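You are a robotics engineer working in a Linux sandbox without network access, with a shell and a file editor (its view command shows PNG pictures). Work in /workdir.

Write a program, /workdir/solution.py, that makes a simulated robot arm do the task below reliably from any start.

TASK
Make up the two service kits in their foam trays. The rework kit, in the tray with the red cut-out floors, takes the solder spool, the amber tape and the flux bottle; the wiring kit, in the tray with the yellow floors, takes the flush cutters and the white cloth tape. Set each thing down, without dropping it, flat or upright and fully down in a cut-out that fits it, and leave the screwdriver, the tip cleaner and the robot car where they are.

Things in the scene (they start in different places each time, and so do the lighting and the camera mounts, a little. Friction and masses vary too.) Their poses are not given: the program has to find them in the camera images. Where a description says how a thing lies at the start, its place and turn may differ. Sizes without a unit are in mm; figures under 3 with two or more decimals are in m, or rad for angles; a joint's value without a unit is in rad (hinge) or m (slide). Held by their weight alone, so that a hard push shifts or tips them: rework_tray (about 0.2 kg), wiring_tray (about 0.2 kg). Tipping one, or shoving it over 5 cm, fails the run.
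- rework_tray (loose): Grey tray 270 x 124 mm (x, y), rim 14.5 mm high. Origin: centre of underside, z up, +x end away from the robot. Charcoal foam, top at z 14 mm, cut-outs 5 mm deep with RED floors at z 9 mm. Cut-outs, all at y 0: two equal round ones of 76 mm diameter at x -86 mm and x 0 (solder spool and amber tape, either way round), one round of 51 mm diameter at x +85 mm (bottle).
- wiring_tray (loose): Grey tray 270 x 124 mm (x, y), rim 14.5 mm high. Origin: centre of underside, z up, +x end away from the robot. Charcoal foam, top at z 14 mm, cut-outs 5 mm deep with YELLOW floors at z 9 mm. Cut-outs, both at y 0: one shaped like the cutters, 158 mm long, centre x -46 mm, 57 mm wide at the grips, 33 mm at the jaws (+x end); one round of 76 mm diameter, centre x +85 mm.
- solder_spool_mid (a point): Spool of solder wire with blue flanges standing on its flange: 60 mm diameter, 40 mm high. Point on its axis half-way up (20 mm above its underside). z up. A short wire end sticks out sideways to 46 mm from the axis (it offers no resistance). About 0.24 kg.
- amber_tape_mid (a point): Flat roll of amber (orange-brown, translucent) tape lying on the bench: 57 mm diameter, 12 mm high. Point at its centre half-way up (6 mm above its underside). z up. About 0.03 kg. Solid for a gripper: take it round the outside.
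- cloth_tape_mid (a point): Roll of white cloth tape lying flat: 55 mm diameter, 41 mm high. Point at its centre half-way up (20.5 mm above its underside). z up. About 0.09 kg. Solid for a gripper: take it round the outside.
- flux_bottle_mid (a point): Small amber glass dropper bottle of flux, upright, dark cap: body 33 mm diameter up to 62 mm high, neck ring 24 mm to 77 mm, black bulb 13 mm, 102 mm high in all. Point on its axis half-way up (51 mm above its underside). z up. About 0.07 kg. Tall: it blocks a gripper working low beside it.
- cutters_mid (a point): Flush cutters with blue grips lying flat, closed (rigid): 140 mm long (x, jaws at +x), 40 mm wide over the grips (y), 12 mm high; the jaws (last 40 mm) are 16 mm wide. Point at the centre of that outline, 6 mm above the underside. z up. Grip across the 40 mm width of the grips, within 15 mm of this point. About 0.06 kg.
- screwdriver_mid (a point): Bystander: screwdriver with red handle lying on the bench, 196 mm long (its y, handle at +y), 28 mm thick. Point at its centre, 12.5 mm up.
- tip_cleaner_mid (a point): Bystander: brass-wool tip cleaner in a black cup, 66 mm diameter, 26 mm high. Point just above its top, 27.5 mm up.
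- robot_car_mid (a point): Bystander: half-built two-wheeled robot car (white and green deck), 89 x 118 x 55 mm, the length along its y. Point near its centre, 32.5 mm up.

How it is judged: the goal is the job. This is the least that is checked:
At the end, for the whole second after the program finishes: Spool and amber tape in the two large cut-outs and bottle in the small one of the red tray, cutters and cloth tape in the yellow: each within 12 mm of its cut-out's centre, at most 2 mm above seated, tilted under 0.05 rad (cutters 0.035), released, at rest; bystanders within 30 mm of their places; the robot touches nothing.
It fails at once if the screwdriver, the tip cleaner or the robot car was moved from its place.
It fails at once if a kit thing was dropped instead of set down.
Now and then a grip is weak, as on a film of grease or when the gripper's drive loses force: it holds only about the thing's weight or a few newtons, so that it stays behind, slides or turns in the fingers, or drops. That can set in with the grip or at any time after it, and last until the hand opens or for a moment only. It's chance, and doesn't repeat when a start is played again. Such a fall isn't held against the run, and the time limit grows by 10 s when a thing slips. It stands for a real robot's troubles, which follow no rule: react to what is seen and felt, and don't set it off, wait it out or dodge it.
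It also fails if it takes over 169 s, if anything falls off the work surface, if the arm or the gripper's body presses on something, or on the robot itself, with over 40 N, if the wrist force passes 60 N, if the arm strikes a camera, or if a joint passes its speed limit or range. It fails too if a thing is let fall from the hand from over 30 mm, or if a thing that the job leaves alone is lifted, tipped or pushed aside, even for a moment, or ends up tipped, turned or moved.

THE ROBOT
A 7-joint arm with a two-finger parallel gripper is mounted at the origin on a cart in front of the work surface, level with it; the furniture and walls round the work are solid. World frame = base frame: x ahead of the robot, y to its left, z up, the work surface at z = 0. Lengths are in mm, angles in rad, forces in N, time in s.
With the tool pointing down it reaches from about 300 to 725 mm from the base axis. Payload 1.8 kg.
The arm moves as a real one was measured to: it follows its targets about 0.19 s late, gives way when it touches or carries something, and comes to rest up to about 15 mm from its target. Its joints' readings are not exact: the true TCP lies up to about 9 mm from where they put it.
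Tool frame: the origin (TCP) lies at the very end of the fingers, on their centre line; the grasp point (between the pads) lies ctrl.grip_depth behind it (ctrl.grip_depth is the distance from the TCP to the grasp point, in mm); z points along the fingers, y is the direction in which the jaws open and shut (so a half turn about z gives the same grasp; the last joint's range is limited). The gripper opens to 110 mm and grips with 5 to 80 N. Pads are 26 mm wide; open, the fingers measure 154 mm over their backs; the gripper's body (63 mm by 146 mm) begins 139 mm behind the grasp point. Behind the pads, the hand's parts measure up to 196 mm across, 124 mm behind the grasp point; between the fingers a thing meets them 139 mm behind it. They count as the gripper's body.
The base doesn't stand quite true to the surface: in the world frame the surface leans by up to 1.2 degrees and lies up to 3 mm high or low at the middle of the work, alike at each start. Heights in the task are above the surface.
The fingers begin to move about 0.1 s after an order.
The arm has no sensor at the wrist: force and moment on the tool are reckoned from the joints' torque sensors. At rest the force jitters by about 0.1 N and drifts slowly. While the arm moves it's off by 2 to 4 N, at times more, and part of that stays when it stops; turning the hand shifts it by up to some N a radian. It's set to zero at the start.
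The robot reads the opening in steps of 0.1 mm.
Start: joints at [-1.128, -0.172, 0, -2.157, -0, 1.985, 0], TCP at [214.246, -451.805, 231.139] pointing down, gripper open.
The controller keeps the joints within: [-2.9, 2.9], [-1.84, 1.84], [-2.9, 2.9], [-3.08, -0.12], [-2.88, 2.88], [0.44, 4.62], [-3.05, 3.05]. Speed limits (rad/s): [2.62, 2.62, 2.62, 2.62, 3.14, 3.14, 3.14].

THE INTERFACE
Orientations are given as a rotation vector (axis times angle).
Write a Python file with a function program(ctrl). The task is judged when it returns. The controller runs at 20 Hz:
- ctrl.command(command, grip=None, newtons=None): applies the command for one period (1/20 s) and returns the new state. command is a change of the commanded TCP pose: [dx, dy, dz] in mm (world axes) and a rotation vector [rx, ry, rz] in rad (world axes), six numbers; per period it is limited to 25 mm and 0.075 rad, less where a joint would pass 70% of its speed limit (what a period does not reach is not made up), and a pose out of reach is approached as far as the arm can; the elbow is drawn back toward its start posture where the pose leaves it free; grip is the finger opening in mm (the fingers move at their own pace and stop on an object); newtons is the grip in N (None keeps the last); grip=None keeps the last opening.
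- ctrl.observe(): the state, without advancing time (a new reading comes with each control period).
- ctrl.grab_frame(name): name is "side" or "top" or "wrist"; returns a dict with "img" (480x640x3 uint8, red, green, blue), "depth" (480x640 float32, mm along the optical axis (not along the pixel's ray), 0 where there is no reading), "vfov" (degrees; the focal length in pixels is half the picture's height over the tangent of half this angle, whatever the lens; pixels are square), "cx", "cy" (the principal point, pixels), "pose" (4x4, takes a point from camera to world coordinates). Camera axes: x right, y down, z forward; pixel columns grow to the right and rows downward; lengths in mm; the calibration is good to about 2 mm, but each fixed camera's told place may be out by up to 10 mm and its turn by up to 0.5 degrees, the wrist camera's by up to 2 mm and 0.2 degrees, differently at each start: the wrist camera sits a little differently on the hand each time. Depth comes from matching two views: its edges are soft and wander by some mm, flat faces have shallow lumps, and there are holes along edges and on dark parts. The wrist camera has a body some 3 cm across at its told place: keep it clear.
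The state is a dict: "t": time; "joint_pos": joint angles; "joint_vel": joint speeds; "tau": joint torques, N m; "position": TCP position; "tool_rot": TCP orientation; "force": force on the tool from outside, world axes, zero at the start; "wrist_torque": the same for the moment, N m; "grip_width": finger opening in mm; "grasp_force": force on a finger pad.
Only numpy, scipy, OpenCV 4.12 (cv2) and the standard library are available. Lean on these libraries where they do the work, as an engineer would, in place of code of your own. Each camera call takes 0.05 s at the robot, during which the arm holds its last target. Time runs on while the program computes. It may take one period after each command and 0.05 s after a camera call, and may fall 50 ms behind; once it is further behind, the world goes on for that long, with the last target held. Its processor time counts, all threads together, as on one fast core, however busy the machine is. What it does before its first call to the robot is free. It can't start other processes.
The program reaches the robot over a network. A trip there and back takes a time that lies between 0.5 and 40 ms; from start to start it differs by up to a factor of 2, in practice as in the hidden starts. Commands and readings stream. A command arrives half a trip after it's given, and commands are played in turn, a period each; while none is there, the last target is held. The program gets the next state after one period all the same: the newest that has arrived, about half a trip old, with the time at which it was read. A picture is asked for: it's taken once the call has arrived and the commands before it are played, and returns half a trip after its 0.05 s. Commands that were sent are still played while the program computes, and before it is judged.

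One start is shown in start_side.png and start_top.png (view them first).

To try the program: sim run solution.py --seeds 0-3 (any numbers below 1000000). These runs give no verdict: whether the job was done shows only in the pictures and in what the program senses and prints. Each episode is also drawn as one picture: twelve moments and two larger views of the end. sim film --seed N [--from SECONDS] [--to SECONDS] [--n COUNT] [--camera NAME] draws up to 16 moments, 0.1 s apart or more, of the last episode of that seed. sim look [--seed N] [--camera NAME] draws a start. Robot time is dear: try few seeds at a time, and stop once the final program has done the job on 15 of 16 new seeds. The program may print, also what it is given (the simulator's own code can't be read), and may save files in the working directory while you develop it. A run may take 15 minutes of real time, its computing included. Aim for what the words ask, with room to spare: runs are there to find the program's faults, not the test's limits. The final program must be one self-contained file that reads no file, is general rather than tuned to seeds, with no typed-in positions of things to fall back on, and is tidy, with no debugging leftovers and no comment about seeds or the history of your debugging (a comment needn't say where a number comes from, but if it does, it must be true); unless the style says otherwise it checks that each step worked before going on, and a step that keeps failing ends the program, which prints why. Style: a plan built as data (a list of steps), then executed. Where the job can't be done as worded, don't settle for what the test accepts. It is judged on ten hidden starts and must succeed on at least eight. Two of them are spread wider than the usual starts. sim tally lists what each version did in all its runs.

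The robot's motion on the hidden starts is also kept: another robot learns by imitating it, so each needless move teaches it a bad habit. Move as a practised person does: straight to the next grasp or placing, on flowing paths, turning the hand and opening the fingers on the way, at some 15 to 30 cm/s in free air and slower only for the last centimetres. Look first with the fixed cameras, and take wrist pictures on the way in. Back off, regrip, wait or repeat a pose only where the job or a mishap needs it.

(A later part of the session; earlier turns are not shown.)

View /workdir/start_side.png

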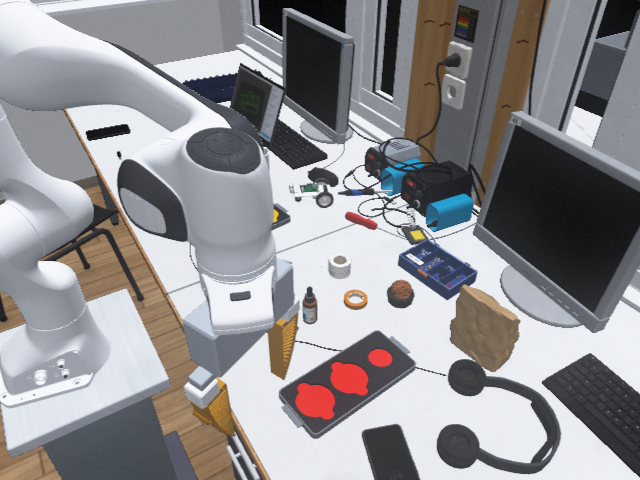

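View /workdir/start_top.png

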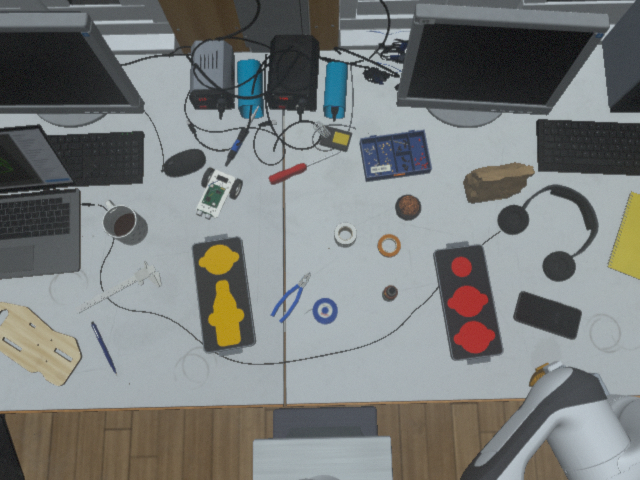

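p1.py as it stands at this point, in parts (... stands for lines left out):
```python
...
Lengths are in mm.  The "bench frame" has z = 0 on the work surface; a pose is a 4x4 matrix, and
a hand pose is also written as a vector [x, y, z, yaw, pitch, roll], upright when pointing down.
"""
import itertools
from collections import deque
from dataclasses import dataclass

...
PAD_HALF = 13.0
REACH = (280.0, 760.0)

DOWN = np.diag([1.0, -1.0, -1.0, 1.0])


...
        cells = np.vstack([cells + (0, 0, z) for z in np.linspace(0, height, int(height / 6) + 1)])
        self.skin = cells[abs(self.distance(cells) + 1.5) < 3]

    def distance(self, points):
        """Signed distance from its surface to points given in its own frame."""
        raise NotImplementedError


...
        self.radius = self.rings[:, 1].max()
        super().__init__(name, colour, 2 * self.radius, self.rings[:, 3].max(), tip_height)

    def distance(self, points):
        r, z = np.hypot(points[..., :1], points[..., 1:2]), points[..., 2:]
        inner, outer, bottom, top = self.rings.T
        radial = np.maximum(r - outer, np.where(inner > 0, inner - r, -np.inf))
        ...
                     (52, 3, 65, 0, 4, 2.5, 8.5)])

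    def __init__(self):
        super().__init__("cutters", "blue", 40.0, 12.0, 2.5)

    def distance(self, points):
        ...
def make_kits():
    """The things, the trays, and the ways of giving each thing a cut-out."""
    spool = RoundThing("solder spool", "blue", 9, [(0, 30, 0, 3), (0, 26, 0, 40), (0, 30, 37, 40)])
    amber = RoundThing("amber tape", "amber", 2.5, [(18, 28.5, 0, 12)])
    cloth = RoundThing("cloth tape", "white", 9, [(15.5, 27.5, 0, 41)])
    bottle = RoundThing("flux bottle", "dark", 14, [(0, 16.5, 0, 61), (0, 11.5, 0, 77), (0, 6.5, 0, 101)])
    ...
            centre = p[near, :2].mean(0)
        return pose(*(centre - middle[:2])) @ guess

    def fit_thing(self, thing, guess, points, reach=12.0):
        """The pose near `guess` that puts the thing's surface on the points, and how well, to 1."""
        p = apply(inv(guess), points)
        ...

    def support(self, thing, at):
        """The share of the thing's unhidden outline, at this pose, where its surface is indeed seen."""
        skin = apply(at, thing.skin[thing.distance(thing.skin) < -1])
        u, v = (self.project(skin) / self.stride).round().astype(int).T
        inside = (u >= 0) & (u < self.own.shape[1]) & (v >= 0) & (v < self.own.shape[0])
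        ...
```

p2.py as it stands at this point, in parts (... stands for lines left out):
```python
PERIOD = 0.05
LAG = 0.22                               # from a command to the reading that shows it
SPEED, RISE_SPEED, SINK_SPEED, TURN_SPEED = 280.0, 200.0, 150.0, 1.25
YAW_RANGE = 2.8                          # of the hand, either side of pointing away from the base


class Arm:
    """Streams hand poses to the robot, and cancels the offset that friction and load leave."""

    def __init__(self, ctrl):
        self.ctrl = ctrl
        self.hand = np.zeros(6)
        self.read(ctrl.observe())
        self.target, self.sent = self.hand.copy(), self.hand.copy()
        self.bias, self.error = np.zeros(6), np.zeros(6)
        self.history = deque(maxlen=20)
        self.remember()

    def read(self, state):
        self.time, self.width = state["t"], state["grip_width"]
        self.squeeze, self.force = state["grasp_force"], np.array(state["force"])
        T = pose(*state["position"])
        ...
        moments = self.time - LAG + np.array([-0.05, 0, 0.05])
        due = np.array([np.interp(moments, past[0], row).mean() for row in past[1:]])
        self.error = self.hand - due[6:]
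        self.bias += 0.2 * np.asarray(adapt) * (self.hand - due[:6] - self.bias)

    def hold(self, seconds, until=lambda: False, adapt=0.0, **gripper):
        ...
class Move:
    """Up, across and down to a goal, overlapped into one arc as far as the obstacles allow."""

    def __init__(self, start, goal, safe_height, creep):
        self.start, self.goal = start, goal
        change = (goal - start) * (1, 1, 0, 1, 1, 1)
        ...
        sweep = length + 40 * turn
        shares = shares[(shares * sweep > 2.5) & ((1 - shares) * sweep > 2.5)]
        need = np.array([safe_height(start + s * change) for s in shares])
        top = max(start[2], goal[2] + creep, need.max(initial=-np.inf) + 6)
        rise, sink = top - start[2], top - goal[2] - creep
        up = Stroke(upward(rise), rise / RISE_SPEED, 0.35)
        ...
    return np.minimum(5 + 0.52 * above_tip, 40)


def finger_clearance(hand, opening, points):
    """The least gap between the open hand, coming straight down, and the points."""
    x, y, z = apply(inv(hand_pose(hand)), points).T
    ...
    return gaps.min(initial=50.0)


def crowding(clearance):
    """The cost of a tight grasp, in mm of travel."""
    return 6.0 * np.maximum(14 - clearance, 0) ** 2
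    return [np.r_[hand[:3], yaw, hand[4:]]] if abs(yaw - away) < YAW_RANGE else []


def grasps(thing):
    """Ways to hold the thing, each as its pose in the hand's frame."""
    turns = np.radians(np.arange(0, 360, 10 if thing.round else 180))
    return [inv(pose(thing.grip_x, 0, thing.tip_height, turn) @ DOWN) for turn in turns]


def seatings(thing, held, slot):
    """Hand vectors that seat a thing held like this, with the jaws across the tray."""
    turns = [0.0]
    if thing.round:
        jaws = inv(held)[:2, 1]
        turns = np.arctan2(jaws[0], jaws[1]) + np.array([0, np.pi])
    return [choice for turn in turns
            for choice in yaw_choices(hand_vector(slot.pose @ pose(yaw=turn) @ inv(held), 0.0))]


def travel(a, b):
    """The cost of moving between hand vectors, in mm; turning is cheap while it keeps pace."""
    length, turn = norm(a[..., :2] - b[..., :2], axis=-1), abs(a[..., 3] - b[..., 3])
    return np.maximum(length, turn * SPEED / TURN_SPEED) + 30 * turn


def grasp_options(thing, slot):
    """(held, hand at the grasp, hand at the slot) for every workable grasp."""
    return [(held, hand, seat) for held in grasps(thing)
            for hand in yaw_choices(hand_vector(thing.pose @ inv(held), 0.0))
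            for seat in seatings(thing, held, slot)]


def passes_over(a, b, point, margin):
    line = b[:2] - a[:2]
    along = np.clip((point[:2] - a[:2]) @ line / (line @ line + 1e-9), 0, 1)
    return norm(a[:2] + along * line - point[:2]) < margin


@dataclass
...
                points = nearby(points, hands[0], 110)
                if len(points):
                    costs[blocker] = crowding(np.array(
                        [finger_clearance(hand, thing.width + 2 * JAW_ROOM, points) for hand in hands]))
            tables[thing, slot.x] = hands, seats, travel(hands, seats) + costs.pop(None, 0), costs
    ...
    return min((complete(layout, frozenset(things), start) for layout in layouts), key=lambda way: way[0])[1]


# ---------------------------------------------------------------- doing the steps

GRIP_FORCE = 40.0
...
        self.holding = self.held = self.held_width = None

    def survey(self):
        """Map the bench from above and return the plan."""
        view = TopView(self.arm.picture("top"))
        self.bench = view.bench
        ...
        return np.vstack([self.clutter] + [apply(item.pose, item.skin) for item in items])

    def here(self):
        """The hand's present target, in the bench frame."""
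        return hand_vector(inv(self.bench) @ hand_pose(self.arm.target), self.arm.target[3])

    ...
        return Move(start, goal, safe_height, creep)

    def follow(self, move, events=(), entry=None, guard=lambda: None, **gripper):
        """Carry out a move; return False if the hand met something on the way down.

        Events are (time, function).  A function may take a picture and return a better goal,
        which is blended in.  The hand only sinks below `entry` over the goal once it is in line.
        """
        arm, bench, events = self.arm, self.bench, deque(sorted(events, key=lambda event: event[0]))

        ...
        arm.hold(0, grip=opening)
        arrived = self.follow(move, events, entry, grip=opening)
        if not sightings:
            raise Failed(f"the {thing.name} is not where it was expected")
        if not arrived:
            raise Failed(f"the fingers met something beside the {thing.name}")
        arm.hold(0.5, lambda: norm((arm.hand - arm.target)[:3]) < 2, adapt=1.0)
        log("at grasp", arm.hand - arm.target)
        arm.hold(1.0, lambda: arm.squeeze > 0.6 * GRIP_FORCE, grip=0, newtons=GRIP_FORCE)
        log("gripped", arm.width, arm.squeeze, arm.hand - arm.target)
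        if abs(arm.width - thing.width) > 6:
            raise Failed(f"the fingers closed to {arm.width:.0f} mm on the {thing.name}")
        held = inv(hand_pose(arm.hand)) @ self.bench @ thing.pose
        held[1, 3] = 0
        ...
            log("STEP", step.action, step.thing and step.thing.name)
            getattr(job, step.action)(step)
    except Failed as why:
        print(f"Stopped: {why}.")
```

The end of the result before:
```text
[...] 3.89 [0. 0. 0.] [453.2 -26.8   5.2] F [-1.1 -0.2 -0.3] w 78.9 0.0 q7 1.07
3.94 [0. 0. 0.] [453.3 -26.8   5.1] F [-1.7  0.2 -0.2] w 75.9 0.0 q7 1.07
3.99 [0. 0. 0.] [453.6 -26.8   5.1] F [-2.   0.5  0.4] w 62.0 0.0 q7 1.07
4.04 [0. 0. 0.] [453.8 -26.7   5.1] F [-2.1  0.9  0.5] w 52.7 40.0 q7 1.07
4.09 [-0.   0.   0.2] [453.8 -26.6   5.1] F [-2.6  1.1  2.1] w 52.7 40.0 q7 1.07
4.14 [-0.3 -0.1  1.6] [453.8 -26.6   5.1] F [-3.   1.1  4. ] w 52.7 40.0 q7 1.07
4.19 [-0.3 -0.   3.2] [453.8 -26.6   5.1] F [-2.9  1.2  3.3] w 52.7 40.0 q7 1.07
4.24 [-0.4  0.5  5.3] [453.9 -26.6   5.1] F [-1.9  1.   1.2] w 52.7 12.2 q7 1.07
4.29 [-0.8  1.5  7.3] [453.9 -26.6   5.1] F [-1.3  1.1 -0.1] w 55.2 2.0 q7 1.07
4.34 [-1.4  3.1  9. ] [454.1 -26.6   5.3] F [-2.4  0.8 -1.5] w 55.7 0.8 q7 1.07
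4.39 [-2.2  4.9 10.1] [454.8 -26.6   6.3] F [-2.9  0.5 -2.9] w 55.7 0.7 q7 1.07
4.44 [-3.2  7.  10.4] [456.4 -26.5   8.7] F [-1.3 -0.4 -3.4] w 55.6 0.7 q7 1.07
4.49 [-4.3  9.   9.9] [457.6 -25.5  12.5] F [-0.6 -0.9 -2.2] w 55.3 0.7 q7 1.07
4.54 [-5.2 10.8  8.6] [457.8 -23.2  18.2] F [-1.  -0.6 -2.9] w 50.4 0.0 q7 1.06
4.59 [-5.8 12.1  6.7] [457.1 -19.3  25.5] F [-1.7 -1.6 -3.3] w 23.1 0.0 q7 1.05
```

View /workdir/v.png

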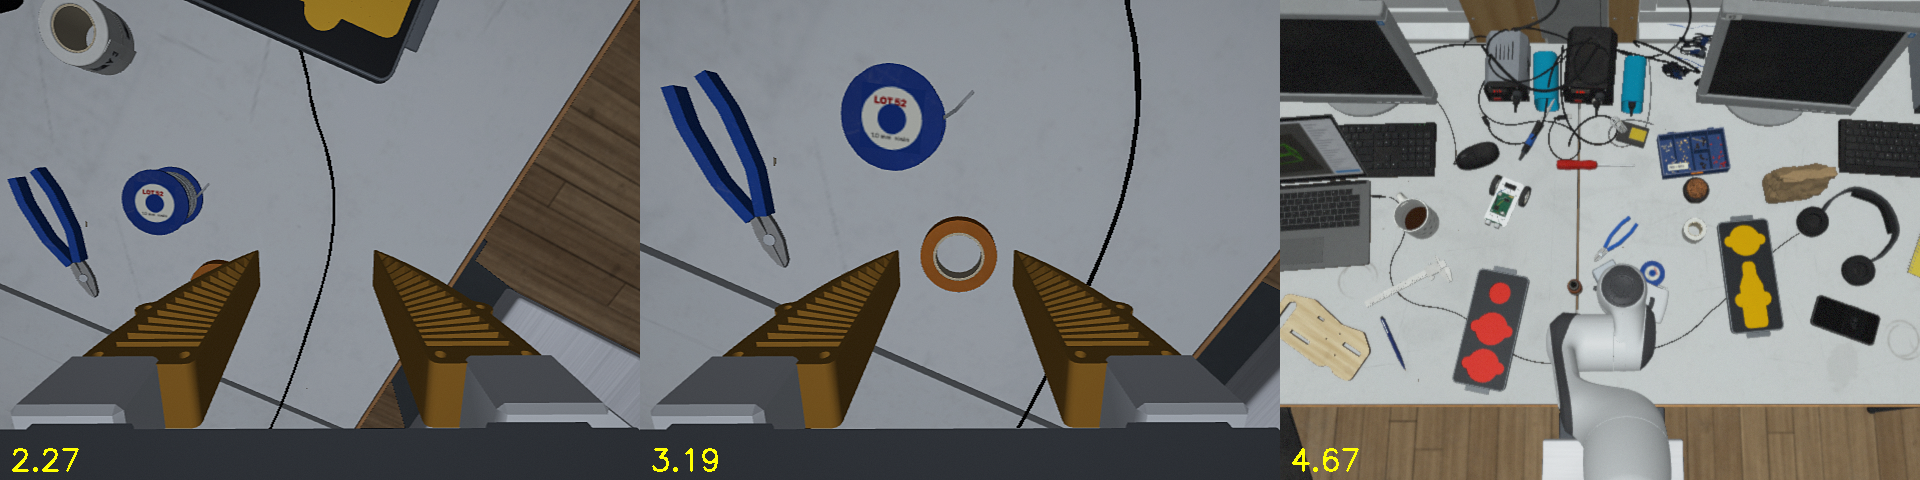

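```bash
cd /workdir; cat > fk.py <<'E'
import pickle,numpy as np
from scipy.spatial.transform import Rotation as R
np.set_printoptions(precision=3,suppress=True,linewidth=200)
top,log,fr=pickle.load(open('data/probe.pkl','rb'))
pi=np.pi
DH=[(0,333,0),(0,0,-pi/2),(0,316,pi/2),(82.5,0,pi/2),(-82.5,384,-pi/2),(0,0,pi/2),(88,0,pi/2)]
def fk(q):
    T=np.eye(4);ax=[]
    for (a,d,al),t in zip(DH,q):
        c,s,ca,sa=np.cos(t),np.sin(t),np.cos(al),np.sin(al)
        T=T@np.array([[c,-s,0,a],[s*ca,c*ca,-sa,-d*sa],[s*sa,c*sa,ca,d*ca],[0,0,0,1]]);ax.append(T)
    return T,ax
for p,r,s in log[::80]:
    T=np.eye(4);T[:3,:3]=R.from_rotvec(s['tool_rot']).as_matrix();T[:3,3]=s['position']
    X=np.linalg.inv(fk(s['joint_pos'])[0])@T;print(X[:3,3],R.from_matrix(X[:3,:3]).as_rotvec(),s['joint_pos'])
E
python3 fk.py
```

```text
[  0.   -0.  348.3] [ 0.  0. -0.] [-1.128 -0.173 -0.    -2.16   0.     1.985 -0.   ]
[  0.   -0.  348.3] [ 0.  0. -0.] [-0.443 -0.085  0.169 -2.283  0.024  2.195 -0.449]
[  0.   -0.  348.3] [ 0.  0. -0.] [-0.168 -0.19   0.13  -2.48   0.024  2.269 -0.047]
[ -0.   -0.  348.3] [ 0. -0. -0.] [ 0.322 -0.097  0.137 -2.553  0.032  2.442  0.63 ]
[ -0.   -0.  348.3] [ 0. -0. -0.] [ 0.411 -0.094  0.047 -2.549  0.017  2.444  0.644]
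[  0.   -0.  348.3] [0. 0. 0.] [ 0.044 -0.053 -0.405 -2.318 -0.026  2.299 -0.41 ]
[  0.   -0.  348.3] [0. 0. 0.] [-0.481  0.37  -0.107 -1.92   0.064  2.271 -0.828]
[  0.    0.  348.3] [-0.  0.  0.] [-0.336  0.344  0.198 -1.777 -0.07   2.123 -2.039]
```

```bash
cd /workdir; python3 - <<'E'
s=open('p1.py').read()
s=s.replace("from collections import deque","from collections import Counter, deque").replace("from scipy.spatial.transform","from scipy.spatial import cKDTree\nfrom scipy.spatial.transform").replace("import itertools\n","")
s=s.replace('"amber", 2.5,','"amber", 3,').replace("40.0, 12.0, 2.5)","40.0, 12.0, 3)")
s=s.replace('''    def fit_thing(self, thing, guess, points, reach=12.0):''','''    def measure(self, thing, guess, trays, reach=12.0):
        return self.fit_thing(thing, guess, self.loose_points(trays, guess[:3, 3], thing.span + reach), reach)

    def best_fit(self, thing, guesses, points):
        """Fit from the few guesses that already lie closest to the points."""
        few = points[::len(points) // 200 + 1]
        guesses = sorted(guesses, key=lambda T: np.minimum(abs(thing.distance(apply(inv(T), few))), 10).sum())
        fits = [self.fit_thing(thing, guess, points) for guess in guesses[:3]]
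        return max(fits, key=lambda fit: fit[1] * np.mean(abs(thing.distance(apply(inv(fit[0]), few))) < 3))

    def search(self, thing, trays, known):
        """The thing's pose, however it lies, among what the `known` points do not explain; or None."""
        p = self.loose_points(trays, self.hand[:3, 3], 600)
        p = p[(p[:, 2] < 150) & (p[:, 0] > 200) & (norm(p[:, :2], axis=1) < REACH[1] + 40)]
        p = p[cKDTree(known[:, :2]).query(p[:, :2], distance_upper_bound=7)[0] > 7]
        if len(p) < 30:
            return None
        cells = ((p[:, :2] - p[:, :2].min(0)) / 3).astype(int)
        occupied = np.zeros(cells.max(0) + 1, np.uint8)
        occupied[tuple(cells.T)] = 1
        labels = cv2.connectedComponents(cv2.dilate(occupied, np.ones((2, 2), np.uint8)))[1][tuple(cells.T)]
        u, v = self.project(p).round().astype(int).T
        votes = np.bincount(labels, self.mask(thing.colour)[v, u])
        for label in np.argsort(-votes)[:4]:
            heap = p[labels == label]
            if votes[label] < max(20, 0.1 * len(heap)):
                continue
            top = np.percentile(heap[:, 2], 97)
            guesses = []
            for yaw in np.radians(np.arange(0, 360, 15)):
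                for pitch in (0, 0.3, 1.2, np.pi / 2) if thing.round else (-0.15, 0, 0.15):
                    skin = apply(pose(0, 0, 0, yaw, pitch), thing.skin)
                    guesses.append(pose(*np.median(heap[:, :2], 0) - skin[:, :2].mean(0),
                                        top - skin[:, 2].max(), yaw, pitch))
            found, fit = self.best_fit(thing, guesses, heap)
            log("search", len(heap), votes[label], found[:3, 3], tilt(found), fit)
            if fit > FAIR_FIT:
                return found
        return None

    def hides(self, thing):
        """Whether much of the thing's place is behind the hand or out of the picture."""
        return len(self.sample(apply(thing.pose, thing.skin))) < 0.7 * len(thing.skin)

    def sample(self, points):
        """What is seen in the direction of each point, where that is not the hand."""
        u, v = (self.project(points) / self.stride).round().astype(int).T
        inside = (u >= 0) & (u < self.own.shape[1]) & (v >= 0) & (v < self.own.shape[0])
        u, v = u[inside], v[inside]
        return self.points[v, u][self.valid[v, u] & ~self.own[v, u]].astype(float)

    def fit_thing(self, thing, guess, points, reach=12.0):''')
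a=s.index("        skin = apply(at, thing.skin[thing.distance")
s=s[:a]+'''        inner = apply(at, thing.skin[thing.distance(thing.skin) < -1])
        seen = self.sample(inner)
        if len(seen) < 0.35 * len(inner):
            return 0.0
        return np.mean(abs(thing.distance(apply(inv(at), seen))) < 2.5)
'''
s=s.replace('''< 3]

    def distance''','''< 3]
        self.span = norm(self.skin, axis=1).max()

    def distance''')
s=s.replace('''DOWN = np.diag''','''GOOD_FIT, FAIR_FIT = 0.85, 0.75          # shares of a thing's outline that the depth bears out

DOWN = np.diag''')
open('p1.py','w').write(s)

s=open('p2.py').read()
s=s[:s.index("# ---------------------------------------------------------------- doing the steps")]
s=s.replace('''YAW_RANGE = 2.8 ''','''YAW_RANGE = 2.8 ''').replace('''

class Arm:''','''LINKS = [(0, 333, 0), (0, 0, -1), (0, 316, 1), (82.5, 0, 1), (-82.5, 384, -1), (0, 0, 1), (88, 0, 1)]
TOOL_LENGTH = 348.3                      # links are (offset, length, quarter turns of twist)
JOINT_RANGE = np.array([(-2.9, 2.9), (-1.84, 1.84), (-2.9, 2.9), (-3.08, -0.12), (-2.88, 2.88),
                        (0.44, 4.62), (-3.05, 3.05)])


def kinematics(joints):
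    """The hand's pose and its Jacobian."""
    T, frames = np.eye(4), []
    for (offset, length, twist), angle in zip(LINKS, joints):
        c, s, ct = np.cos(angle), np.sin(angle), 1 - abs(twist)
        T = T @ [[c, -s, 0, offset], [s * ct, c * ct, -twist, -length * twist],
                 [s * twist, c * twist, ct, length * ct], [0, 0, 0, 1]]
        frames.append(T)
    axes, origins = np.array(frames)[:, :3, 2], np.array(frames)[:, :3, 3]
    hand = T @ pose(z=TOOL_LENGTH)
    return hand, np.c_[np.cross(axes, hand[:3, 3] - origins), axes].T


def within_reach(joints, rest, hands):
    """Whether the arm can go through these hand vectors in turn and keep off its joint limits."""
    scale = np.array([1, 1, 1, 300, 300, 300])
    for a, b in zip(hands, hands[1:]):
        for vector in [*np.linspace(a, b, 16), b, b]:
            (T, J), goal = kinematics(joints), hand_pose(vector)
            error = scale * np.r_[(goal - T)[:3, 3], cv2.Rodrigues(goal[:3, :3] @ T[:3, :3].T)[0].ravel()]
            J, pull = scale[:, None] * J, 0.1 * (rest - joints)
            joints = joints + pull + J.T @ np.linalg.solve(J @ J.T + 100 * np.eye(6), error - J @ pull)
            if (joints < JOINT_RANGE[:, 0] + 0.12).any() or (joints > JOINT_RANGE[:, 1] - 0.12).any():
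                return False
        if norm(error) > 2 or joints[3] > -0.7:
            return False
    return True


class Arm:''',1)
s=s.replace('''        self.target, self.sent = self.hand''','''        self.rest = self.joints
        self.target, self.sent = self.hand''')
s=s.replace('''self.time, self.width = state["t"], state["grip_width"]''','''self.time, self.width, self.joints = state["t"], state["grip_width"], np.array(state["joint_pos"])''')
s=s.replace('''        self.bias += 0.2''','''        _rec.setdefault('err', []).append(np.r_[self.time, self.target, self.sent, self.hand, self.error, self.bias, self.joints])
        self.bias += 0.2''')
s=s.replace("def __init__(self, start, goal, safe_height, creep):","def __init__(self, start, goal, safe_height, creep, lift):").replace("top = max(start[2], goal[2] + creep","top = max(start[2] + lift, goal[2] + creep")
a=s.index("def finger_clearance");b=s.index("def crowding")
s=s[:a]+'''def hand_clearance(hand, opening, points):
    """The least gap between the open hand, coming in along its fingers, and the points."""
    x, y, z = apply(inv(hand_pose(hand)), points[points[:, 2] > hand[2] - 1]).T
    half_x = np.select([z < -190, z < -120], [100, 35], PAD_HALF)
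    half_y = np.where(z < -120, 100, opening / 2 + finger_thickness(np.maximum(-z, 0)))
    return box_distance(abs(x) - half_x, abs(y) - half_y).min(initial=50.0)


'''+s[b:]
s=s.replace("finger_clearance","hand_clearance")
a=s.index("def grasps");b=s.index("def travel")
s=s[:a]+'''def grasps(thing):
    """Ways to hold the thing, each as its pose in the hand's frame."""
    lean, up = tilt(thing.pose), thing.pose[2, :3]
    level_jaws = np.arctan2(up[1], up[0])
    if thing.round and lean > 0.6:       # fallen over: the hand leans one way to take it, the other to stand it up
        return [inv(pose(0, 0, min(0.55 * thing.height, 34), level_jaws, lean / 2 + extra)
                    @ pose(0, 0, -10, side) @ DOWN) for extra in (-0.2, 0, 0.2) for side in (0, np.pi)]
    if not thing.round:
        turns = (0, np.pi)
    elif lean > 0.12:
        turns = (level_jaws, level_jaws + np.pi)
    else:
        turns = np.radians(np.arange(0, 360, 10))
    tip = thing.tip_height
    if thing.pose[2, 3] > FLOOR - 2:     # on a tray: stay above the foam
        tip = max(tip, RIM + 1.5 - thing.pose[2, 3])
    return [inv(pose(thing.grip_x, 0, tip, turn) @ DOWN) for turn in turns]


def seatings(thing, held, slot):
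    """Hand vectors that seat a thing held like this: jaws across the tray, unless the hand must lean."""
    turns = [0.0]
    if thing.round:
        jaws = inv(held)[:2, 1]
        turns = np.arctan2(jaws[0], jaws[1]) + np.arange(0, 2 * np.pi, np.pi / 6 if leans(held) else np.pi)
    return [choice for turn in turns
            for choice in yaw_choices(hand_vector(slot.pose @ pose(yaw=turn) @ inv(held), 0.0))]


def leans(held):
    return tilt(held @ DOWN) > 0.35


'''+s[b:]
open('p2.py','w').write(s)
E
cat > p3.py <<'E'
# ---------------------------------------------------------------- doing the steps

GRIP_FORCE, LIGHT_GRIP, TOUCH_FORCE = 40.0, 5.0, 7.0
MAX_LEAN = 1.0                           # of the hand
ATTEMPTS = 5                             # per thing


class Slipping(Failed):
    """The grip is weak, but the thing is still between the fingers."""


class Job:
    def __init__(self, ctrl):
        self.things, self.trays, self.layouts = make_kits()
        self.arm = Arm(ctrl)
        camera = self.arm.picture("wrist")["pose"]
        self.mount = inv(hand_pose(self.arm.hand)) @ camera
        self.bench = self.clutter = None
        self.holding = self.held = self.held_width = None    # a thing, its pose in the hand, the opening
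        self.steps, self.done = deque(), {}

    def survey(self):
        """Map the bench from above and return the plan."""
        view = TopView(self.arm.picture("top"))
        self.bench = view.bench
        for tray in self.trays:
            tray.pose = view.find_tray(tray)
        for thing in self.things:
            thing.pose = view.find_thing(thing)
        self.clutter = view.clutter(self.trays + self.things)
        return make_plan(self.things, self.layouts, self.obstacles(self.things), self.here())

    def run(self, plan):
        """Do the steps in turn.  One that fails is replaced by the steps that make up for it."""
        self.steps, failures = deque(plan), Counter()
        while self.steps:
            step = self.steps.popleft()
            log("STEP", step.action, step.thing and step.thing.name)
            try:
                getattr(self, step.action)(step)
            except Failed as why:
                failures[step.thing] += 1
                if failures[step.thing] >= ATTEMPTS:
                    raise Failed(f"{why}, after {ATTEMPTS} attempts") from None
                print(f"{self.arm.time:.1f} s: {why}; trying again.")
                actions = ["find", "pick", "place"]
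                if self.holding:
                    actions = ["put_down"] + actions if isinstance(why, Slipping) else ["place"]
                self.reschedule(step.thing, step.slot, actions, 0)

    def reschedule(self, thing, slot, actions, position):
        steps = [step for step in self.steps if step.thing is not thing]
        steps[position:position] = [Step(action, thing, slot) for action in actions]
        self.steps = deque(steps)

    # -- knowing where things are

    def obstacles(self, without):
        items = [item for item in self.trays + self.things if item not in without]
        return np.vstack([self.clutter] + [apply(item.pose, item.skin) for item in items])

    def here(self):
        """The hand's present target, in the bench frame."""
        return hand_vector(inv(self.bench) @ hand_pose(self.arm.target), self.arm.target[3])

    def look(self):
        view = WristView(self.arm.picture("wrist"), self.bench, self.mount, self.arm.width)
        self.bench = view.bench
        return view

    def anchor(self, item, found):
        """Slide the map so that the item lies where it was just seen; that sets its neighbours right too."""
        shift = pose(*(found - item.pose)[:2, 3])
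        self.bench = self.bench @ shift
        item.pose = inv(shift) @ found

    def measure_held(self, view):
        """Update the thing's pose in the hand; return how far it has shifted, or None if it is not made out."""
        thing = self.holding
        guess = view.hand @ self.held
        found, fit = view.measure(thing, guess, self.trays, 8)
        if fit < GOOD_FIT:
            points = view.loose_points(self.trays, view.hand[:3, 3], 100)
            points = points[abs(apply(inv(view.hand), points)[:, 1]) < thing.width / 2 + 2]
            guesses = [view.hand @ pose(0, 0, slide - 10, 0, turn) @ pose(z=10) @ self.held
                       for slide in np.arange(0, 0.8 * thing.height + 10, 8) for turn in np.arange(-1.5, 1.6, 0.25)]
            if len(points) > 30:
                found, fit = max((found, fit), view.best_fit(thing, guesses, points), key=lambda f: f[1])
        log("held", (inv(view.hand) @ found - self.held)[:3, 3], (inv(found) @ guess)[:2, 2], fit)
        if fit < FAIR_FIT:
            return None
        self.held = inv(view.hand) @ found
        return norm(apply(found, thing.skin) - apply(guess, thing.skin), axis=1).mean()

    @staticmethod
    def misfit(thing, at, slot):
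        """How far the thing at this pose overlaps the foam, and how high its underside is over the floor."""
        skin = apply(inv(slot.tray.pose) @ at, thing.skin[thing.skin[:, 2] == 0])
        overlap = max(slot.tray.distance(skin).max(), norm((at - slot.pose)[:2, 3]) - 10)
        return overlap, skin[:, 2].max() - FLOOR

    def seated(self, thing, at, slot):
        overlap, gap = self.misfit(thing, at, slot)
        return overlap < 2 and gap < 3.2

    # -- moving

    def plan_move(self, goal, opening, creep=0.0, lift=0.0):
        start = self.here()
        points = nearby(self.obstacles([self.holding]), (start + goal) / 2, norm((goal - start)[:2]) / 2 + 200)
        load = apply(self.held, self.holding.skin) if self.holding else np.zeros((1, 3))

        def safe_height(hand):
            hanging = apply(pose(0, 0, 0, 0, *hand[4:]) @ DOWN, load)
            back, front = min(hanging[:, 0].min(), -PAD_HALF), max(hanging[:, 0].max(), PAD_HALF)
            x, y, z = apply(inv(pose(hand[0], hand[1], 0, hand[3])), points).T
            gap = box_distance(np.maximum(back - x, x - front), abs(y) - opening / 2 - 5)
            steepness = np.interp(norm(hand[4:]), (0.1, 0.8), (1.9, 0.5))    # of the hand's flanks
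            return np.max(z - steepness * np.maximum(gap - 14, 0), initial=0) + 20 - min(hanging[:, 2].min(), 0)

        return Move(start, goal, safe_height, creep, lift)

    def follow(self, move, events=(), entry=None, guard=lambda: None, **gripper):
        """Carry out a move; return False if the hand met something on the way down.

        Events are (time, function).  A function takes a picture and may return a better goal,
        which is blended in.  The hand only sinks below `entry` over the goal once it is in line.
        """
        arm, bench, events = self.arm, self.bench, deque(sorted(events, key=lambda event: event[0]))

        def in_robot_frame(vector, bench):
            return hand_vector(bench @ hand_pose(vector), vector[3])

        wanted, easing, shift = np.zeros((3, 6))
        gate = np.inf if entry is None else max(move.time_below(entry), move.across.end)
        forces = deque([arm.force[2]], maxlen=10)
        t, pace, patience, catch_up = 0.0, 1.0, 2.0, 0.0
        while t < move.duration or events or norm((wanted - shift) * (1, 1, 1, 50, 50, 50)) > 0.7:
            picture_due = bool(events) and t + PERIOD >= min(events[0][0], move.duration)
            off = wanted - shift - arm.error
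            waiting = gate - 0.1 < t < gate + 0.1 and patience > 0 and norm(off[[0, 1, 3, 4]] * (1, 1, 50, 50)) > 6
            if waiting: log("wait", off)
            patience -= PERIOD * waiting
            pace = np.clip(pace + (-0.3 if waiting else 0.25), 0, 1)
            t += pace * (PERIOD + catch_up + 0.03 * picture_due)   # bridge the pause that a picture makes
            catch_up = 0.03 * picture_due
            easing += 0.4 * (wanted - easing)
            shift += np.clip(0.5 * (easing - shift), *np.outer((-1, 1), (8, 8, 8, 0.04, 0.04, 0.04)))
            sinking = t > gate + 0.1
            arm.step(in_robot_frame(move.at(t), bench) + shift, (1, 1, 0.15 if sinking else 0.5, 1, 1, 1), **gripper)
            guard()
            if not sinking:
                forces.append(arm.force[2])
            elif arm.force[2] - np.median(forces) > TOUCH_FORCE:
                arm.target[2] = arm.hand[2] - 0.5
                return False
            if picture_due:
                goal = events.popleft()[1]()
                if goal is not None:
                    wanted = in_robot_frame(goal, self.bench) - in_robot_frame(move.goal, bench)
                    wanted[3] = wrap(wanted[3])
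        self.free_force = np.median(forces)
        return True

    def first_clear_view(self, move, thing, opening):
        """The first moment late in the move at which the wrist camera sees the thing past the fingers."""
        outline = apply(thing.pose, thing.skin[::5])
        eye = self.mount[:3, 3]
        for t in np.arange(max(move.across.end - 0.6, 0.1), move.across.end - 0.1, PERIOD):
            p = apply(inv(hand_pose(move.at(t - LAG + PERIOD))), outline)
            passing = eye + (p - eye) * (eye[0] - PAD_HALF) / np.maximum(eye[0] - p[:, :1], 1)
            clear = (passing[:, 2] > 5) | (abs(passing[:, 1]) < opening / 2)
            x, y, z = apply(inv(self.mount), p).T
            if np.mean(clear & (abs(x) < 0.9 * z) & (abs(y) < 0.6 * z)) > 0.9:
                return [t]
        return []

    def check_grip(self):
        """Notice the thing leaving the fingers."""
        if self.arm.width < self.held_width - 6:
            self.arm.hold(0.2)
            self.held_width = self.arm.width
            if self.arm.width > 8:
                raise Slipping(f"the {self.holding.name} slid in the fingers")
            thing, self.holding = self.holding, None
            raise Failed(f"the {thing.name} slipped out of the fingers")

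    def let_go(self):
        arm = self.arm
        if not arm.hold(1.0, lambda: arm.width > self.held_width + 5, grip=self.held_width + 21):
            raise Failed("the fingers do not open")
        self.holding = None

    # -- the steps

    def choose_grasp(self, thing, slot, opening):
        """The cheapest workable grasp: the thing's pose in the hand, and the hand vector."""
        start, others = self.here(), nearby(self.obstacles([thing]), thing.pose[:3, 3], 300)
        around_slot = nearby(self.obstacles([thing, slot.tray]), slot.pose[:3, 3], 300)
        options = grasp_options(thing, slot)
        if tilt(thing.pose) < 0.35:
            others, around_slot = nearby(others, thing.pose[:3, 3], 110), around_slot[:0]
        elif thing.height < 1.5 * thing.width:       # either end may go down
            thing.pose = thing.pose @ pose(z=thing.height) @ DOWN if tilt(thing.pose) > np.pi / 2 else thing.pose
        options.sort(key=lambda option: (
            travel(start, option[1]) + travel(option[1], option[2])
            + crowding(hand_clearance(option[1], opening, others))
            + crowding(hand_clearance(option[2], opening, around_slot))))
        for held, hand, seat in options:
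            if tilt(thing.pose) < 0.35 or within_reach(self.arm.joints, self.arm.rest, [start, hand, seat]):
                return held, hand
        raise Failed(f"the hand cannot take the {thing.name} as it lies")

    def pick(self, step):
        thing, arm = step.thing, self.arm
        opening = thing.width + 2 * JAW_ROOM
        held, goal = self.choose_grasp(thing, step.slot, opening)
        seen = False

        def sight():
            nonlocal seen
            view = self.look()
            guess = thing.pose if thing.disturbed else view.centre_on(thing, thing.pose, self.trays)
            found, fit = view.measure(thing, guess, self.trays)
            log("sight", thing.name, (found - thing.pose)[:3, 3], tilt(found), fit)
            if fit < (FAIR_FIT if thing.disturbed else GOOD_FIT):
                return None
            seen = True
            self.anchor(thing, settled(found))
            return hand_vector(thing.pose @ inv(held), goal[3])

        def check_sighted():
            if not seen:
                raise Failed(f"the {thing.name} is not where it was expected")

        def last_sight():
            better = sight()
            check_sighted()
            return better

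        move = self.plan_move(goal, max(opening, arm.width), 5)
        entry = apply(thing.pose, thing.skin)[:, 2].max() - goal[2] + 6
        events = [(t, sight) for t in self.first_clear_view(move, thing, opening)]
        events.append((move.across.end + 0.05 * len(events), last_sight))
        if self.follow(move, events, entry, grip=opening):
            arm.hold(0.6, lambda: norm((arm.hand - arm.target)[:3]) < 3, adapt=(1, 1, 0.3, 1, 1, 1))
        elif self.here()[2] > goal[2] + 0.4 * entry:
            raise Failed(f"the fingers met something beside the {thing.name}")
        log("at grasp", arm.hand - arm.target)
        arm.hold(0.7, lambda: arm.squeeze > 0.6 * GRIP_FORCE, grip=0, newtons=GRIP_FORCE)
        log("gripped", arm.width, arm.squeeze, arm.hand - arm.target)
        if not -10 < arm.width - thing.width < 4:
            raise Failed(f"the fingers closed to {arm.width:.0f} mm on the {thing.name}")
        if arm.squeeze < 0.4 * GRIP_FORCE:
            raise Failed(f"the grip on the {thing.name} is weak")
        held = inv(hand_pose(arm.hand)) @ self.bench @ thing.pose
        self.holding, self.held, self.held_width = thing, pose(y=-held[1, 3]) @ held, arm.width

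    def seat_for(self, slot, near):
        """The hand vector, close to `near`, that presses the held thing lightly into the cut-out."""
        thing = self.holding
        lean = hand_vector(inv(self.held), 0.0)[4]
        excess = lean - np.clip(lean, -MAX_LEAN, MAX_LEAN)
        held = pose(0, 0, -8, 0, -excess) @ pose(z=8) @ self.held      # the rest is pressed out on landing
        seats = seatings(thing, held, slot)
        if leans(held):
            others = nearby(self.obstacles([thing, slot.tray]), slot.pose[:3, 3], 300)
            seats.sort(key=lambda seat: travel(near, seat) + crowding(hand_clearance(seat, self.arm.width + 20, others)))
            seats = (seat for seat in seats if within_reach(self.arm.joints, self.arm.rest, [self.here(), seat]))
        else:
            seats.sort(key=lambda seat: abs(seat[3] - near[3]))
        for seat in seats:
            return seat - upward(1.0)
        raise Slipping(f"the {thing.name} cannot be seated as it is held")

    def place(self, step):
        thing, slot, arm = step.thing, step.slot, self.arm

        def far_to_go():
            return norm((self.here() - goal)[:2]) > 60

        def feel():
            self.check_grip()
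            if arm.squeeze < 0.4 * GRIP_FORCE and far_to_go():
                raise Slipping(f"the grip on the {thing.name} is weak")

        def sight_load():
            shift = self.measure_held(self.look())
            if shift is not None and shift > 7 and far_to_go():
                raise Slipping(f"the {thing.name} slid in the fingers")
            return self.seat_for(slot, goal)

        def sight_tray():
            view = self.look()
            self.measure_held(view)
            found = view.find_tray(slot.tray)
            log("tray", None if found is None else (found - slot.tray.pose)[:3, 3])
            if found is not None:
                self.anchor(slot.tray, found)
            return self.seat_for(slot, goal)

        goal = self.seat_for(slot, self.here())
        move = self.plan_move(goal, arm.width, 9, lift=np.clip(goal[2] + 14 - self.here()[2], 0, 14))
        events = [(move.across.end + 0.05, sight_tray)]
        if move.across.end > 0.9:
            events.append((move.across.end - 0.5, sight_tray))
        if move.across.end > 1.4:
            events.append((0.55, sight_load))
        arrived = self.follow(move, events, 15, feel)
        for _ in range(3):
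            arm.hold(0.1, self.check_grip, adapt=(1, 1, 0, 1, 1, 1))
            view = self.look()
            if self.measure_held(view) is None:
                raise Failed(f"the {thing.name} cannot be made out in the fingers")
            at = view.hand @ self.held
            overlap, gap = self.misfit(thing, at, slot)
            rel = inv(slot.pose) @ at
            log("DOWN", thing.name, arrived, rel[:3, 3], tilt(rel), heading(rel), overlap, gap, arm.force[2] - self.free_force, arm.hand - arm.target)
            if self.seated(thing, at, slot) or overlap > 0:
                break
            self.follow(self.plan_move(self.here() - upward(min(gap, 2 + at[2, 3] - FLOOR)), arm.width), entry=0, guard=self.check_grip)
        if not self.seated(thing, at, slot):
            raise Failed(f"the {thing.name} did not go down into its cut-out")
        self.let_go()
        thing.pose, thing.disturbed = settled(at), True
        found, fit = self.look().measure(thing, at, self.trays, 8)
        log("released", (inv(slot.pose) @ found)[:3, 3], tilt(found), fit, self.misfit(thing, found, slot))
        if fit < FAIR_FIT or not self.seated(thing, found, slot):
            raise Failed(f"the {thing.name} is not seated")
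        self.done[thing] = slot

    def put_down(self, step):
        """Set a slipping thing on the nearest free place on the bench, to take it afresh."""
        thing, arm = step.thing, self.arm
        self.measure_held(self.look())
        start = self.here()
        skin = apply(hand_pose(start) @ self.held, thing.skin)
        others = cKDTree(self.obstacles([thing])[:, :2])
        offsets = grid(160, 160, 8).reshape(-1, 3)
        offsets = offsets[np.argsort(norm(offsets, axis=1))]
        offsets = offsets[abs(norm(start[:2] + offsets[:, :2], axis=1) - np.mean(REACH)) < 190]
        free = next((o for o in offsets if others.query(skin[::4, :2] + o[:2])[0].min() > 18), None)
        if free is None:
            return self.reschedule(thing, step.slot, ["place"], 0)
        goal = start + np.r_[free[:2], -skin[:, 2].min() - 1, 0, 0, 0]
        goal[2] = max(goal[2], 3)
        self.follow(self.plan_move(goal, arm.width, 4), entry=np.inf, guard=self.check_grip)
        arm.hold(0.2, self.check_grip)
        thing.pose = hand_pose(self.here()) @ self.held
        self.let_go()

    def find(self, step):
        """Look for a thing that is not where it should be: from here, then from higher up."""
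        thing, arm = step.thing, self.arm
        arm.hold(0.3, grip=max(arm.width, thing.width + 2 * JAW_ROOM))
        start = self.here()
        middle = np.mean([tray.pose[:2, 3] for tray in self.trays], 0)
        for viewpoint in (None, np.r_[start[:2], 150, start[3], 0, 0], np.r_[middle - (60, 0), 280, 0, 0, 0]):
            if viewpoint is not None:
                self.follow(self.plan_move(viewpoint, arm.width))
                arm.hold(0.1)
            view = self.look()
            for tray in self.trays:
                found = view.find_tray(tray)
                tray.pose = tray.pose if found is None else found
            found = view.search(thing, self.trays, self.obstacles([thing] + self.trays))
            if found is not None:
                break
        else:
            raise Failed(f"the {thing.name} is nowhere to be seen")
        thing.pose, thing.disturbed = settled(found), True
        if self.seated(thing, found, step.slot):
            self.reschedule(thing, step.slot, [], 0)
            self.done[thing] = step.slot
        for other, slot in list(self.done.items()):          # the fall may have knocked one out of place
            if other is not thing and not view.hides(other):
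                at, fit = view.measure(other, other.pose, self.trays)
                if fit < 0.6 or (fit > GOOD_FIT and not self.seated(other, at, slot)):
                    self.reschedule(other, self.done.pop(other), ["find", "pick", "place"], -1)

    def withdraw(self, step):
        """Lift the hand clear of the last thing."""
        goal = self.here()
        goal[2] = max(self.obstacles([])[:, 2][norm(self.obstacles([])[:, :2] - goal[:2], axis=1) < 60].max(initial=0) + 30, goal[2])
        self.follow(self.plan_move(goal, self.arm.width))
        self.arm.hold(0.2)


def settled(found):
    """A measured pose, made level and put on the bench or the floor if it evidently lies flat on one."""
    if tilt(found) > 0.06:
        return found
    height = next((level for level in (0.0, FLOOR) if abs(found[2, 3] - level) < 2.5), found[2, 3])
    return pose(*found[:2, 3], height, heading(found))


def program(ctrl):
    job = Job(ctrl)
    try:
        job.run(job.survey())
        print("Both kits are made up.")
    except Failed as why:
        print(f"Stopped: {why}.")
E
cat > mk.sh <<'E'
cat p1.py p2.py p3.py harness.py > dev.py
E
sh mk.sh; sim run dev.py --seeds 0-0
```

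```text
seed 0: ran (34.45 s, 1.45 s of it while the program computed)
  peaks (forces smoothed over 0.04 s; joint_speed as a share of its limit): {'wrist_N': 27.38, 'joint_speed': 0.71}
  printed:
    10.5 s: the fingers closed to 53 mm on the flux bottle; trying again.
    15.7 s: the fingers closed to 53 mm on the flux bottle; trying again.
    18.0 s: the fingers met something beside the flux bottle; trying again.
    26.0 s: the flux bottle is not where it was expected; trying again.
    Stopped: the fingers met something beside the flux bottle, after 5 attempts.
      0.00 STEP pick amber tape
      2.67 sight amber tape [-0.88 -3.65 -0.06] 0.005 0.981
      2.79 wait [ 6.37 -1.04 -5.55  0.   -0.   -0.01]
      2.84 wait [ 6.34 -0.38 -5.81  0.   -0.   -0.01]
      2.94 sight amber tape [1.89 1.16 0.01] 0.004 1.0
      2.94 wait [ 6.72  1.01 -2.59  0.   -0.   -0.  ]
      3.47 at grasp [ 1.08 -0.82 -0.32 -0.    0.01 -0.  ]
      3.72 gripped 52.488 40.0 [ 2.31  1.34 -0.51 -0.    0.    0.  ]
      3.72 STEP place amber tape
      4.32 held [-0.21 -0.04  0.29] [-0.01 -0.  ] 1.0
      5.14 held [-0.08 -0.17 -0.01] [ 0.01 -0.  ] 1.0
      5.14 tray [-6.54  2.17  0.  ]
      5.58 wait [ 7.92  9.41 -8.13  0.01  0.    0.  ]
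      5.62 wait [ 7.18  8.69 -8.97  0.01  0.    0.  ]
      5.67 wait [ 6.54  7.7  -9.15  0.   -0.    0.  ]
      5.72 wait [ 6.17  6.55 -8.57  0.   -0.    0.  ]
      5.78 wait [ 6.08  5.35 -7.22 -0.   -0.01  0.  ]
      5.83 wait [ 6.02  4.27 -5.18 -0.01 -0.01  0.  ]
      5.88 wait [ 5.68  3.47 -2.64 -0.01 -0.02  0.  ]
      6.03 held [ 0.16  0.37 -0.03] [-0.01  0.  ] 1.0
      6.03 tray [3.11 4.37 0.  ]
      6.03 wait [ 5.4   6.67  4.38 -0.01 -0.03  0.01]
      6.75 held [-0.27  0.32 -0.  ] [ 0. -0.] 1.0
      6.75 DOWN amber tape True [0.73 2.23 0.97] 0.001 1.049 -6.975 0.987 0.259 [ 1.31  2.21  1.28  0.    0.01 -0.  ]
      7.03 released [ 1.01  2.68 -0.14] 0.004 1.0 (np.float64(-6.457661566177354), np.float64(-0.01454400079393281))
      7.03 STEP pick flux bottle
      8.20 sight flux bottle [ 6.44 -3.83 -0.96] 0.021 1.0
      8.72 wait [ 8.28 -3.49 -3.14  0.01  0.   -0.02]
      8.78 wait [ 7.01 -3.24 -2.35  0.01  0.   -0.01]
      8.82 wait [ 6.27 -2.64 -1.67  0.   -0.   -0.01]
      8.88 wait [ 6.15 -1.9  -1.4   0.   -0.01 -0.01]
      8.93 wait [ 6.61 -1.28 -1.34  0.   -0.02 -0.  ]
      8.97 wait [ 7.19 -0.89 -1.22  0.   -0.02  0.  ]
      9.03 wait [ 7.46 -0.78 -0.46  0.   -0.03  0.01]
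      9.07 wait [ 7.31 -0.68  0.93  0.   -0.03  0.01]
      9.12 wait [ 6.67 -0.64  2.18  0.   -0.03  0.01]
      9.32 sight flux bottle [-3.77 -4.99  0.33] 0.069 0.353
     10.31 at grasp [-0.16 -1.39 -1.36  0.    0.   -0.01]
     10.46 gripped 52.704 41.242 [ 1.32 -0.94 -0.99  0.    0.   -0.01]
     10.46 STEP find flux bottle
     10.76 search 2943 2055.0 [522.05  94.42  13.2 ] 1.479 0.925
     10.76 STEP pick flux bottle
     11.68 sight flux bottle [14.1  -5.95  3.08] 1.576 1.0
     12.21 wait [44.41  2.58  2.22 -0.01  0.2   0.03]
     12.26 wait [54.01  2.46  8.58 -0.01  0.18  0.04]
     12.31 wait [62.72  2.49 15.23  0.    0.15  0.06]
     12.36 wait [70.37  2.61 21.99  0.01  0.11  0.07]
     12.41 sight flux bottle [-1.36 -2.55 -0.04] 1.574 1.0
     12.41 wait [75.82 -0.32 28.1   0.01  0.07  0.09]
     12.53 wait [85.01 -1.03 29.5   0.02 -0.03  0.09]
     12.58 wait [81.78 -0.27 27.81  0.02 -0.05  0.09]
     12.63 wait [76.33 -0.87 27.61  0.01 -0.05  0.07]
     12.68 wait [70.57 -3.42 27.53  0.01 -0.05  0.06]
     12.73 wait [63.44 -7.06 28.16 -0.01 -0.04  0.05]
     12.78 wait [ 52.75 -11.53  28.    -0.02  -0.02   0.04]
     12.83 wait [ 37.16 -15.98  25.7   -0.04   0.01   0.02]
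     12.88 wait [ 18.06 -19.    19.34  -0.05   0.06  -0.  ]
     12.93 wait [ -1.75 -19.87   8.7   -0.05   0.11  -0.02]
     12.98 wait [-19.02 -18.54  -3.95  -0.05   0.15  -0.04]
     13.03 wait [-32.2  -15.63 -15.69  -0.05   0.19  -0.05]
     13.08 wait [-39.43 -11.46 -25.09  -0.04   0.21  -0.06]
     13.13 wait [-41.08  -6.53 -31.45  -0.04   0.21  -0.06]
     13.18 wait [-38.6   -1.7  -34.66  -0.03   0.2   -0.07]
     13.23 wait [-33.58   2.34 -34.89  -0.03   0.18  -0.06]
     13.28 wait [-27.27   5.21 -32.51  -0.02   0.16  -0.06]
     13.33 wait [-20.59   6.8  -28.14  -0.02   0.14  -0.06]
     13.38 wait [-14.11   7.11 -22.51  -0.02   0.12  -0.06]
     13.43 wait [ -8.11   6.35 -16.38  -0.02   0.09  -0.06]
     13.48 wait [ -2.76   4.87 -10.44  -0.02   0.08  -0.05]
     13.58 wait [ 5.72  0.8  -1.31 -0.03  0.05 -0.05]
     13.63 wait [ 8.79 -0.9   1.44 -0.03  0.04 -0.05]
     13.68 wait [11.06 -2.1   3.05 -0.03  0.03 -0.05]
     13.73 wait [12.58 -2.68  3.5  -0.03  0.03 -0.05]
     13.78 wait [13.63 -2.89  2.97 -0.03  0.02 -0.04]
     13.83 wait [14.28 -2.79  1.89 -0.03  0.02 -0.04]
     13.88 wait [14.63 -2.52  0.78 -0.03  0.02 -0.04]
     13.93 wait [14.77 -2.19 -0.18 -0.03  0.02 -0.04]
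     13.98 wait [14.89 -1.85 -1.   -0.03  0.02 -0.04]
     14.03 wait [15.03 -1.56 -1.61 -0.03  0.02 -0.03]
     14.08 wait [15.26 -1.28 -1.98 -0.03  0.02 -0.03]
     14.13 wait [15.55 -1.05 -2.19 -0.02  0.02 -0.03]
     14.18 wait [15.85 -0.85 -2.27 -0.02  0.02 -0.03]
     14.23 wait [16.18 -0.71 -2.33 -0.02  0.02 -0.03]
     14.28 wait [16.48 -0.61 -2.28 -0.02  0.02 -0.02]
     15.58 at grasp [-19.42  -0.12   4.29   0.01  -0.01   0.01]
     15.73 gripped 52.812 41.12 [-19.03  -0.04   4.04   0.01  -0.01   0.01]
     15.73 STEP find flux bottle
     16.03 search 2949 1904.0 [603.15  90.43  16.11] 1.572 1.0
     16.03 STEP pick flux bottle
     16.89 sight flux bottle [-0.25 -0.36  0.2 ] 1.575 1.0
     17.43 wait [ 9.95  3.97 -8.15 -0.01 -0.02  0.04]
     17.48 wait [ 8.93  4.2  -7.15 -0.01 -0.03  0.04]
     17.52 wait [ 7.31  4.14 -6.08 -0.01 -0.03  0.04]
     17.57 wait [ 5.39  3.79 -5.11 -0.   -0.03  0.04]
     17.77 sight flux bottle [-0.49 -0.99  2.46] 1.611 0.643
     18.00 STEP find flux bottle
     18.30 search 2007 1651.0 [790.98 115.7    7.74] 1.567 0.745
     18.30 search 1607 1167.0 [627.57  79.33  48.7 ] 2.078 0.404
     18.30 search 395 363.0 [698.56 241.69 -43.44] 0.24 0.349
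     18.30 search 55 46.0 [523.15 -87.14  36.21] 1.99 0.354
     19.61 search 466 255.0 [795.29 105.96   8.69] 1.582 0.714
     19.61 search 230 211.0 [ 781.07 -182.74   20.76] 1.559 0.353
     19.61 search 371 206.0 [671.88  20.56   2.76] 1.277 0.702
     19.61 search 162 138.0 [ 688.26 -174.22  -49.75] 0.29 0.307
     21.31 search 392 366.0 [ 450.28 -498.9    -6.04] 1.445 0.526
     21.31 search 342 306.0 [628.88 445.08  -2.04] 0.169 0.782
     21.31 STEP pick flux bottle
     23.56 sight flux bottle [8.02 2.25 1.06] 0.183 0.604
     23.74 wait [-20.34  -8.98 -34.22  -0.03   0.01   0.03]
     23.79 wait [-17.92  -8.47 -31.16  -0.04   0.01   0.03]
     23.84 wait [-17.18  -8.75 -28.51  -0.03   0.01   0.03]
     23.89 wait [-17.44  -9.43 -26.42  -0.03   0.01   0.03]
     23.94 wait [-17.57  -8.78 -26.77  -0.02   0.01   0.03]
     23.99 wait [-18.2   -8.32 -26.72  -0.02   0.01   0.03]
     24.04 wait [-19.17  -8.41 -25.22  -0.02   0.01   0.03]
     24.09 wait [-20.02  -8.59 -23.11  -0.01   0.01   0.03]
     24.14 wait [-20.62  -8.84 -21.1   -0.01   0.01   0.03]
     24.19 wait [-21.04  -9.16 -19.68  -0.01   0.01   0.02]
     24.24 wait [-21.34  -9.5  -18.99  -0.01   0.01   0.02]
     24.29 wait [-21.58  -9.83 -18.9   -0.     0.01   0.02]
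     24.34 wait [-21.75 -10.15 -19.06  -0.     0.01   0.02]
     24.39 wait [-21.86 -10.49 -19.27  -0.     0.01   0.02]
     24.44 wait [-21.99 -10.73 -19.41  -0.     0.01   0.02]
     24.49 wait [-22.05 -10.95 -19.25  -0.     0.01   0.02]
     24.54 wait [-22.13 -11.11 -18.88  -0.     0.01   0.02]
     24.59 wait [-22.21 -11.22 -18.27  -0.     0.01   0.02]
     24.64 wait [-22.25 -11.39 -17.47  -0.     0.01   0.02]
     24.69 wait [-22.31 -11.46 -16.48  -0.     0.01   0.02]
     24.74 wait [-22.36 -11.57 -15.4   -0.     0.01   0.02]
     24.79 wait [-22.41 -11.65 -14.31  -0.     0.01   0.02]
     24.84 wait [-22.45 -11.73 -13.28  -0.     0.01   0.02]
     24.89 wait [-22.49 -11.8  -12.34  -0.     0.01   0.02]
     24.94 wait [-22.49 -11.9  -11.48  -0.     0.01   0.02]
     24.99 wait [-22.54 -11.98 -10.8   -0.     0.01   0.02]
     25.04 wait [-22.53 -12.13 -10.26  -0.     0.01   0.02]
     25.09 wait [-22.52 -12.25  -9.81  -0.     0.01   0.02]
     25.14 wait [-22.45 -12.46  -9.49  -0.     0.01   0.02]
     25.19 wait [-22.42 -12.63  -9.22  -0.     0.01   0.02]
     25.24 wait [-22.35 -12.8   -9.01  -0.01   0.01   0.02]
     25.29 wait [-22.33 -12.94  -8.89  -0.01   0.01   0.02]
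     25.34 wait [-22.26 -13.11  -8.72  -0.01   0.01   0.02]
     25.39 wait [-22.23 -13.2   -8.56  -0.01   0.01   0.02]
     25.44 wait [-22.19 -13.29  -8.42  -0.01   0.01   0.02]
     25.49 wait [-22.2  -13.35  -8.28  -0.01   0.01   0.02]
     25.54 wait [-22.21 -13.38  -8.14  -0.01   0.01   0.02]
     25.59 wait [-22.23 -13.38  -7.96  -0.01   0.01   0.02]
     25.64 wait [-22.26 -13.4   -7.81  -0.01   0.01   0.02]
     25.69 wait [-22.27 -13.41  -7.64  -0.01   0.01   0.02]
     25.89 sight flux bottle [6.52 3.65 8.96] 0.182 0.453
     25.89 STEP find flux bottle
     26.27 search 289 261.0 [404.08 541.29 -10.73] 1.443 0.454
     26.27 search 218 170.0 [630.28 455.75  -9.14] 0.224 0.51
     26.27 search 964 114.0 [350.47 573.42  -7.62] 1.45 0.472
     26.27 search 56 48.0 [619.24 498.99 -12.42] 0.039 0.15
     27.34 search 246 208.0 [327.2  495.45 -11.66] 1.428 0.553
     27.34 search 196 90.0 [618.44 470.5   14.06] 0.255 0.392
     27.34 search 57 52.0 [746.45 286.14 -54.75] 0.261 0.657
     30.02 search 338 183.0 [610.15  90.95  16.12] 1.577 0.962
     30.02 STEP pick flux bottle
     31.07 sight flux bottle [-5.15  0.18  0.18] 1.575 0.994
     31.71 sight flux bottle [ 0.32 -3.66  0.17] 1.583 1.0
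     31.93 wait [14.3   6.75 -5.15 -0.07  0.01 -0.08]
     31.98 wait [13.41  2.99  1.02 -0.06 -0.01 -0.07]
     32.03 wait [12.58 -0.11  5.5  -0.05 -0.02 -0.07]
     32.08 wait [11.58 -2.53  5.5  -0.04 -0.03 -0.06]
     32.13 wait [10.31 -4.19  4.05 -0.03 -0.03 -0.05]
     32.18 wait [ 8.87 -5.2   2.57 -0.03 -0.03 -0.04]
     32.23 wait [ 7.32 -5.62  1.18 -0.02 -0.03 -0.03]
     32.28 wait [ 5.63 -5.58 -0.05 -0.01 -0.03 -0.02]
     32.33 wait [ 3.92 -5.33 -1.31 -0.   -0.03 -0.01]
    data/run_1322.pkl
seed 0 drawn, picture: /workdir/pics/film_15_0.png
1 run
```

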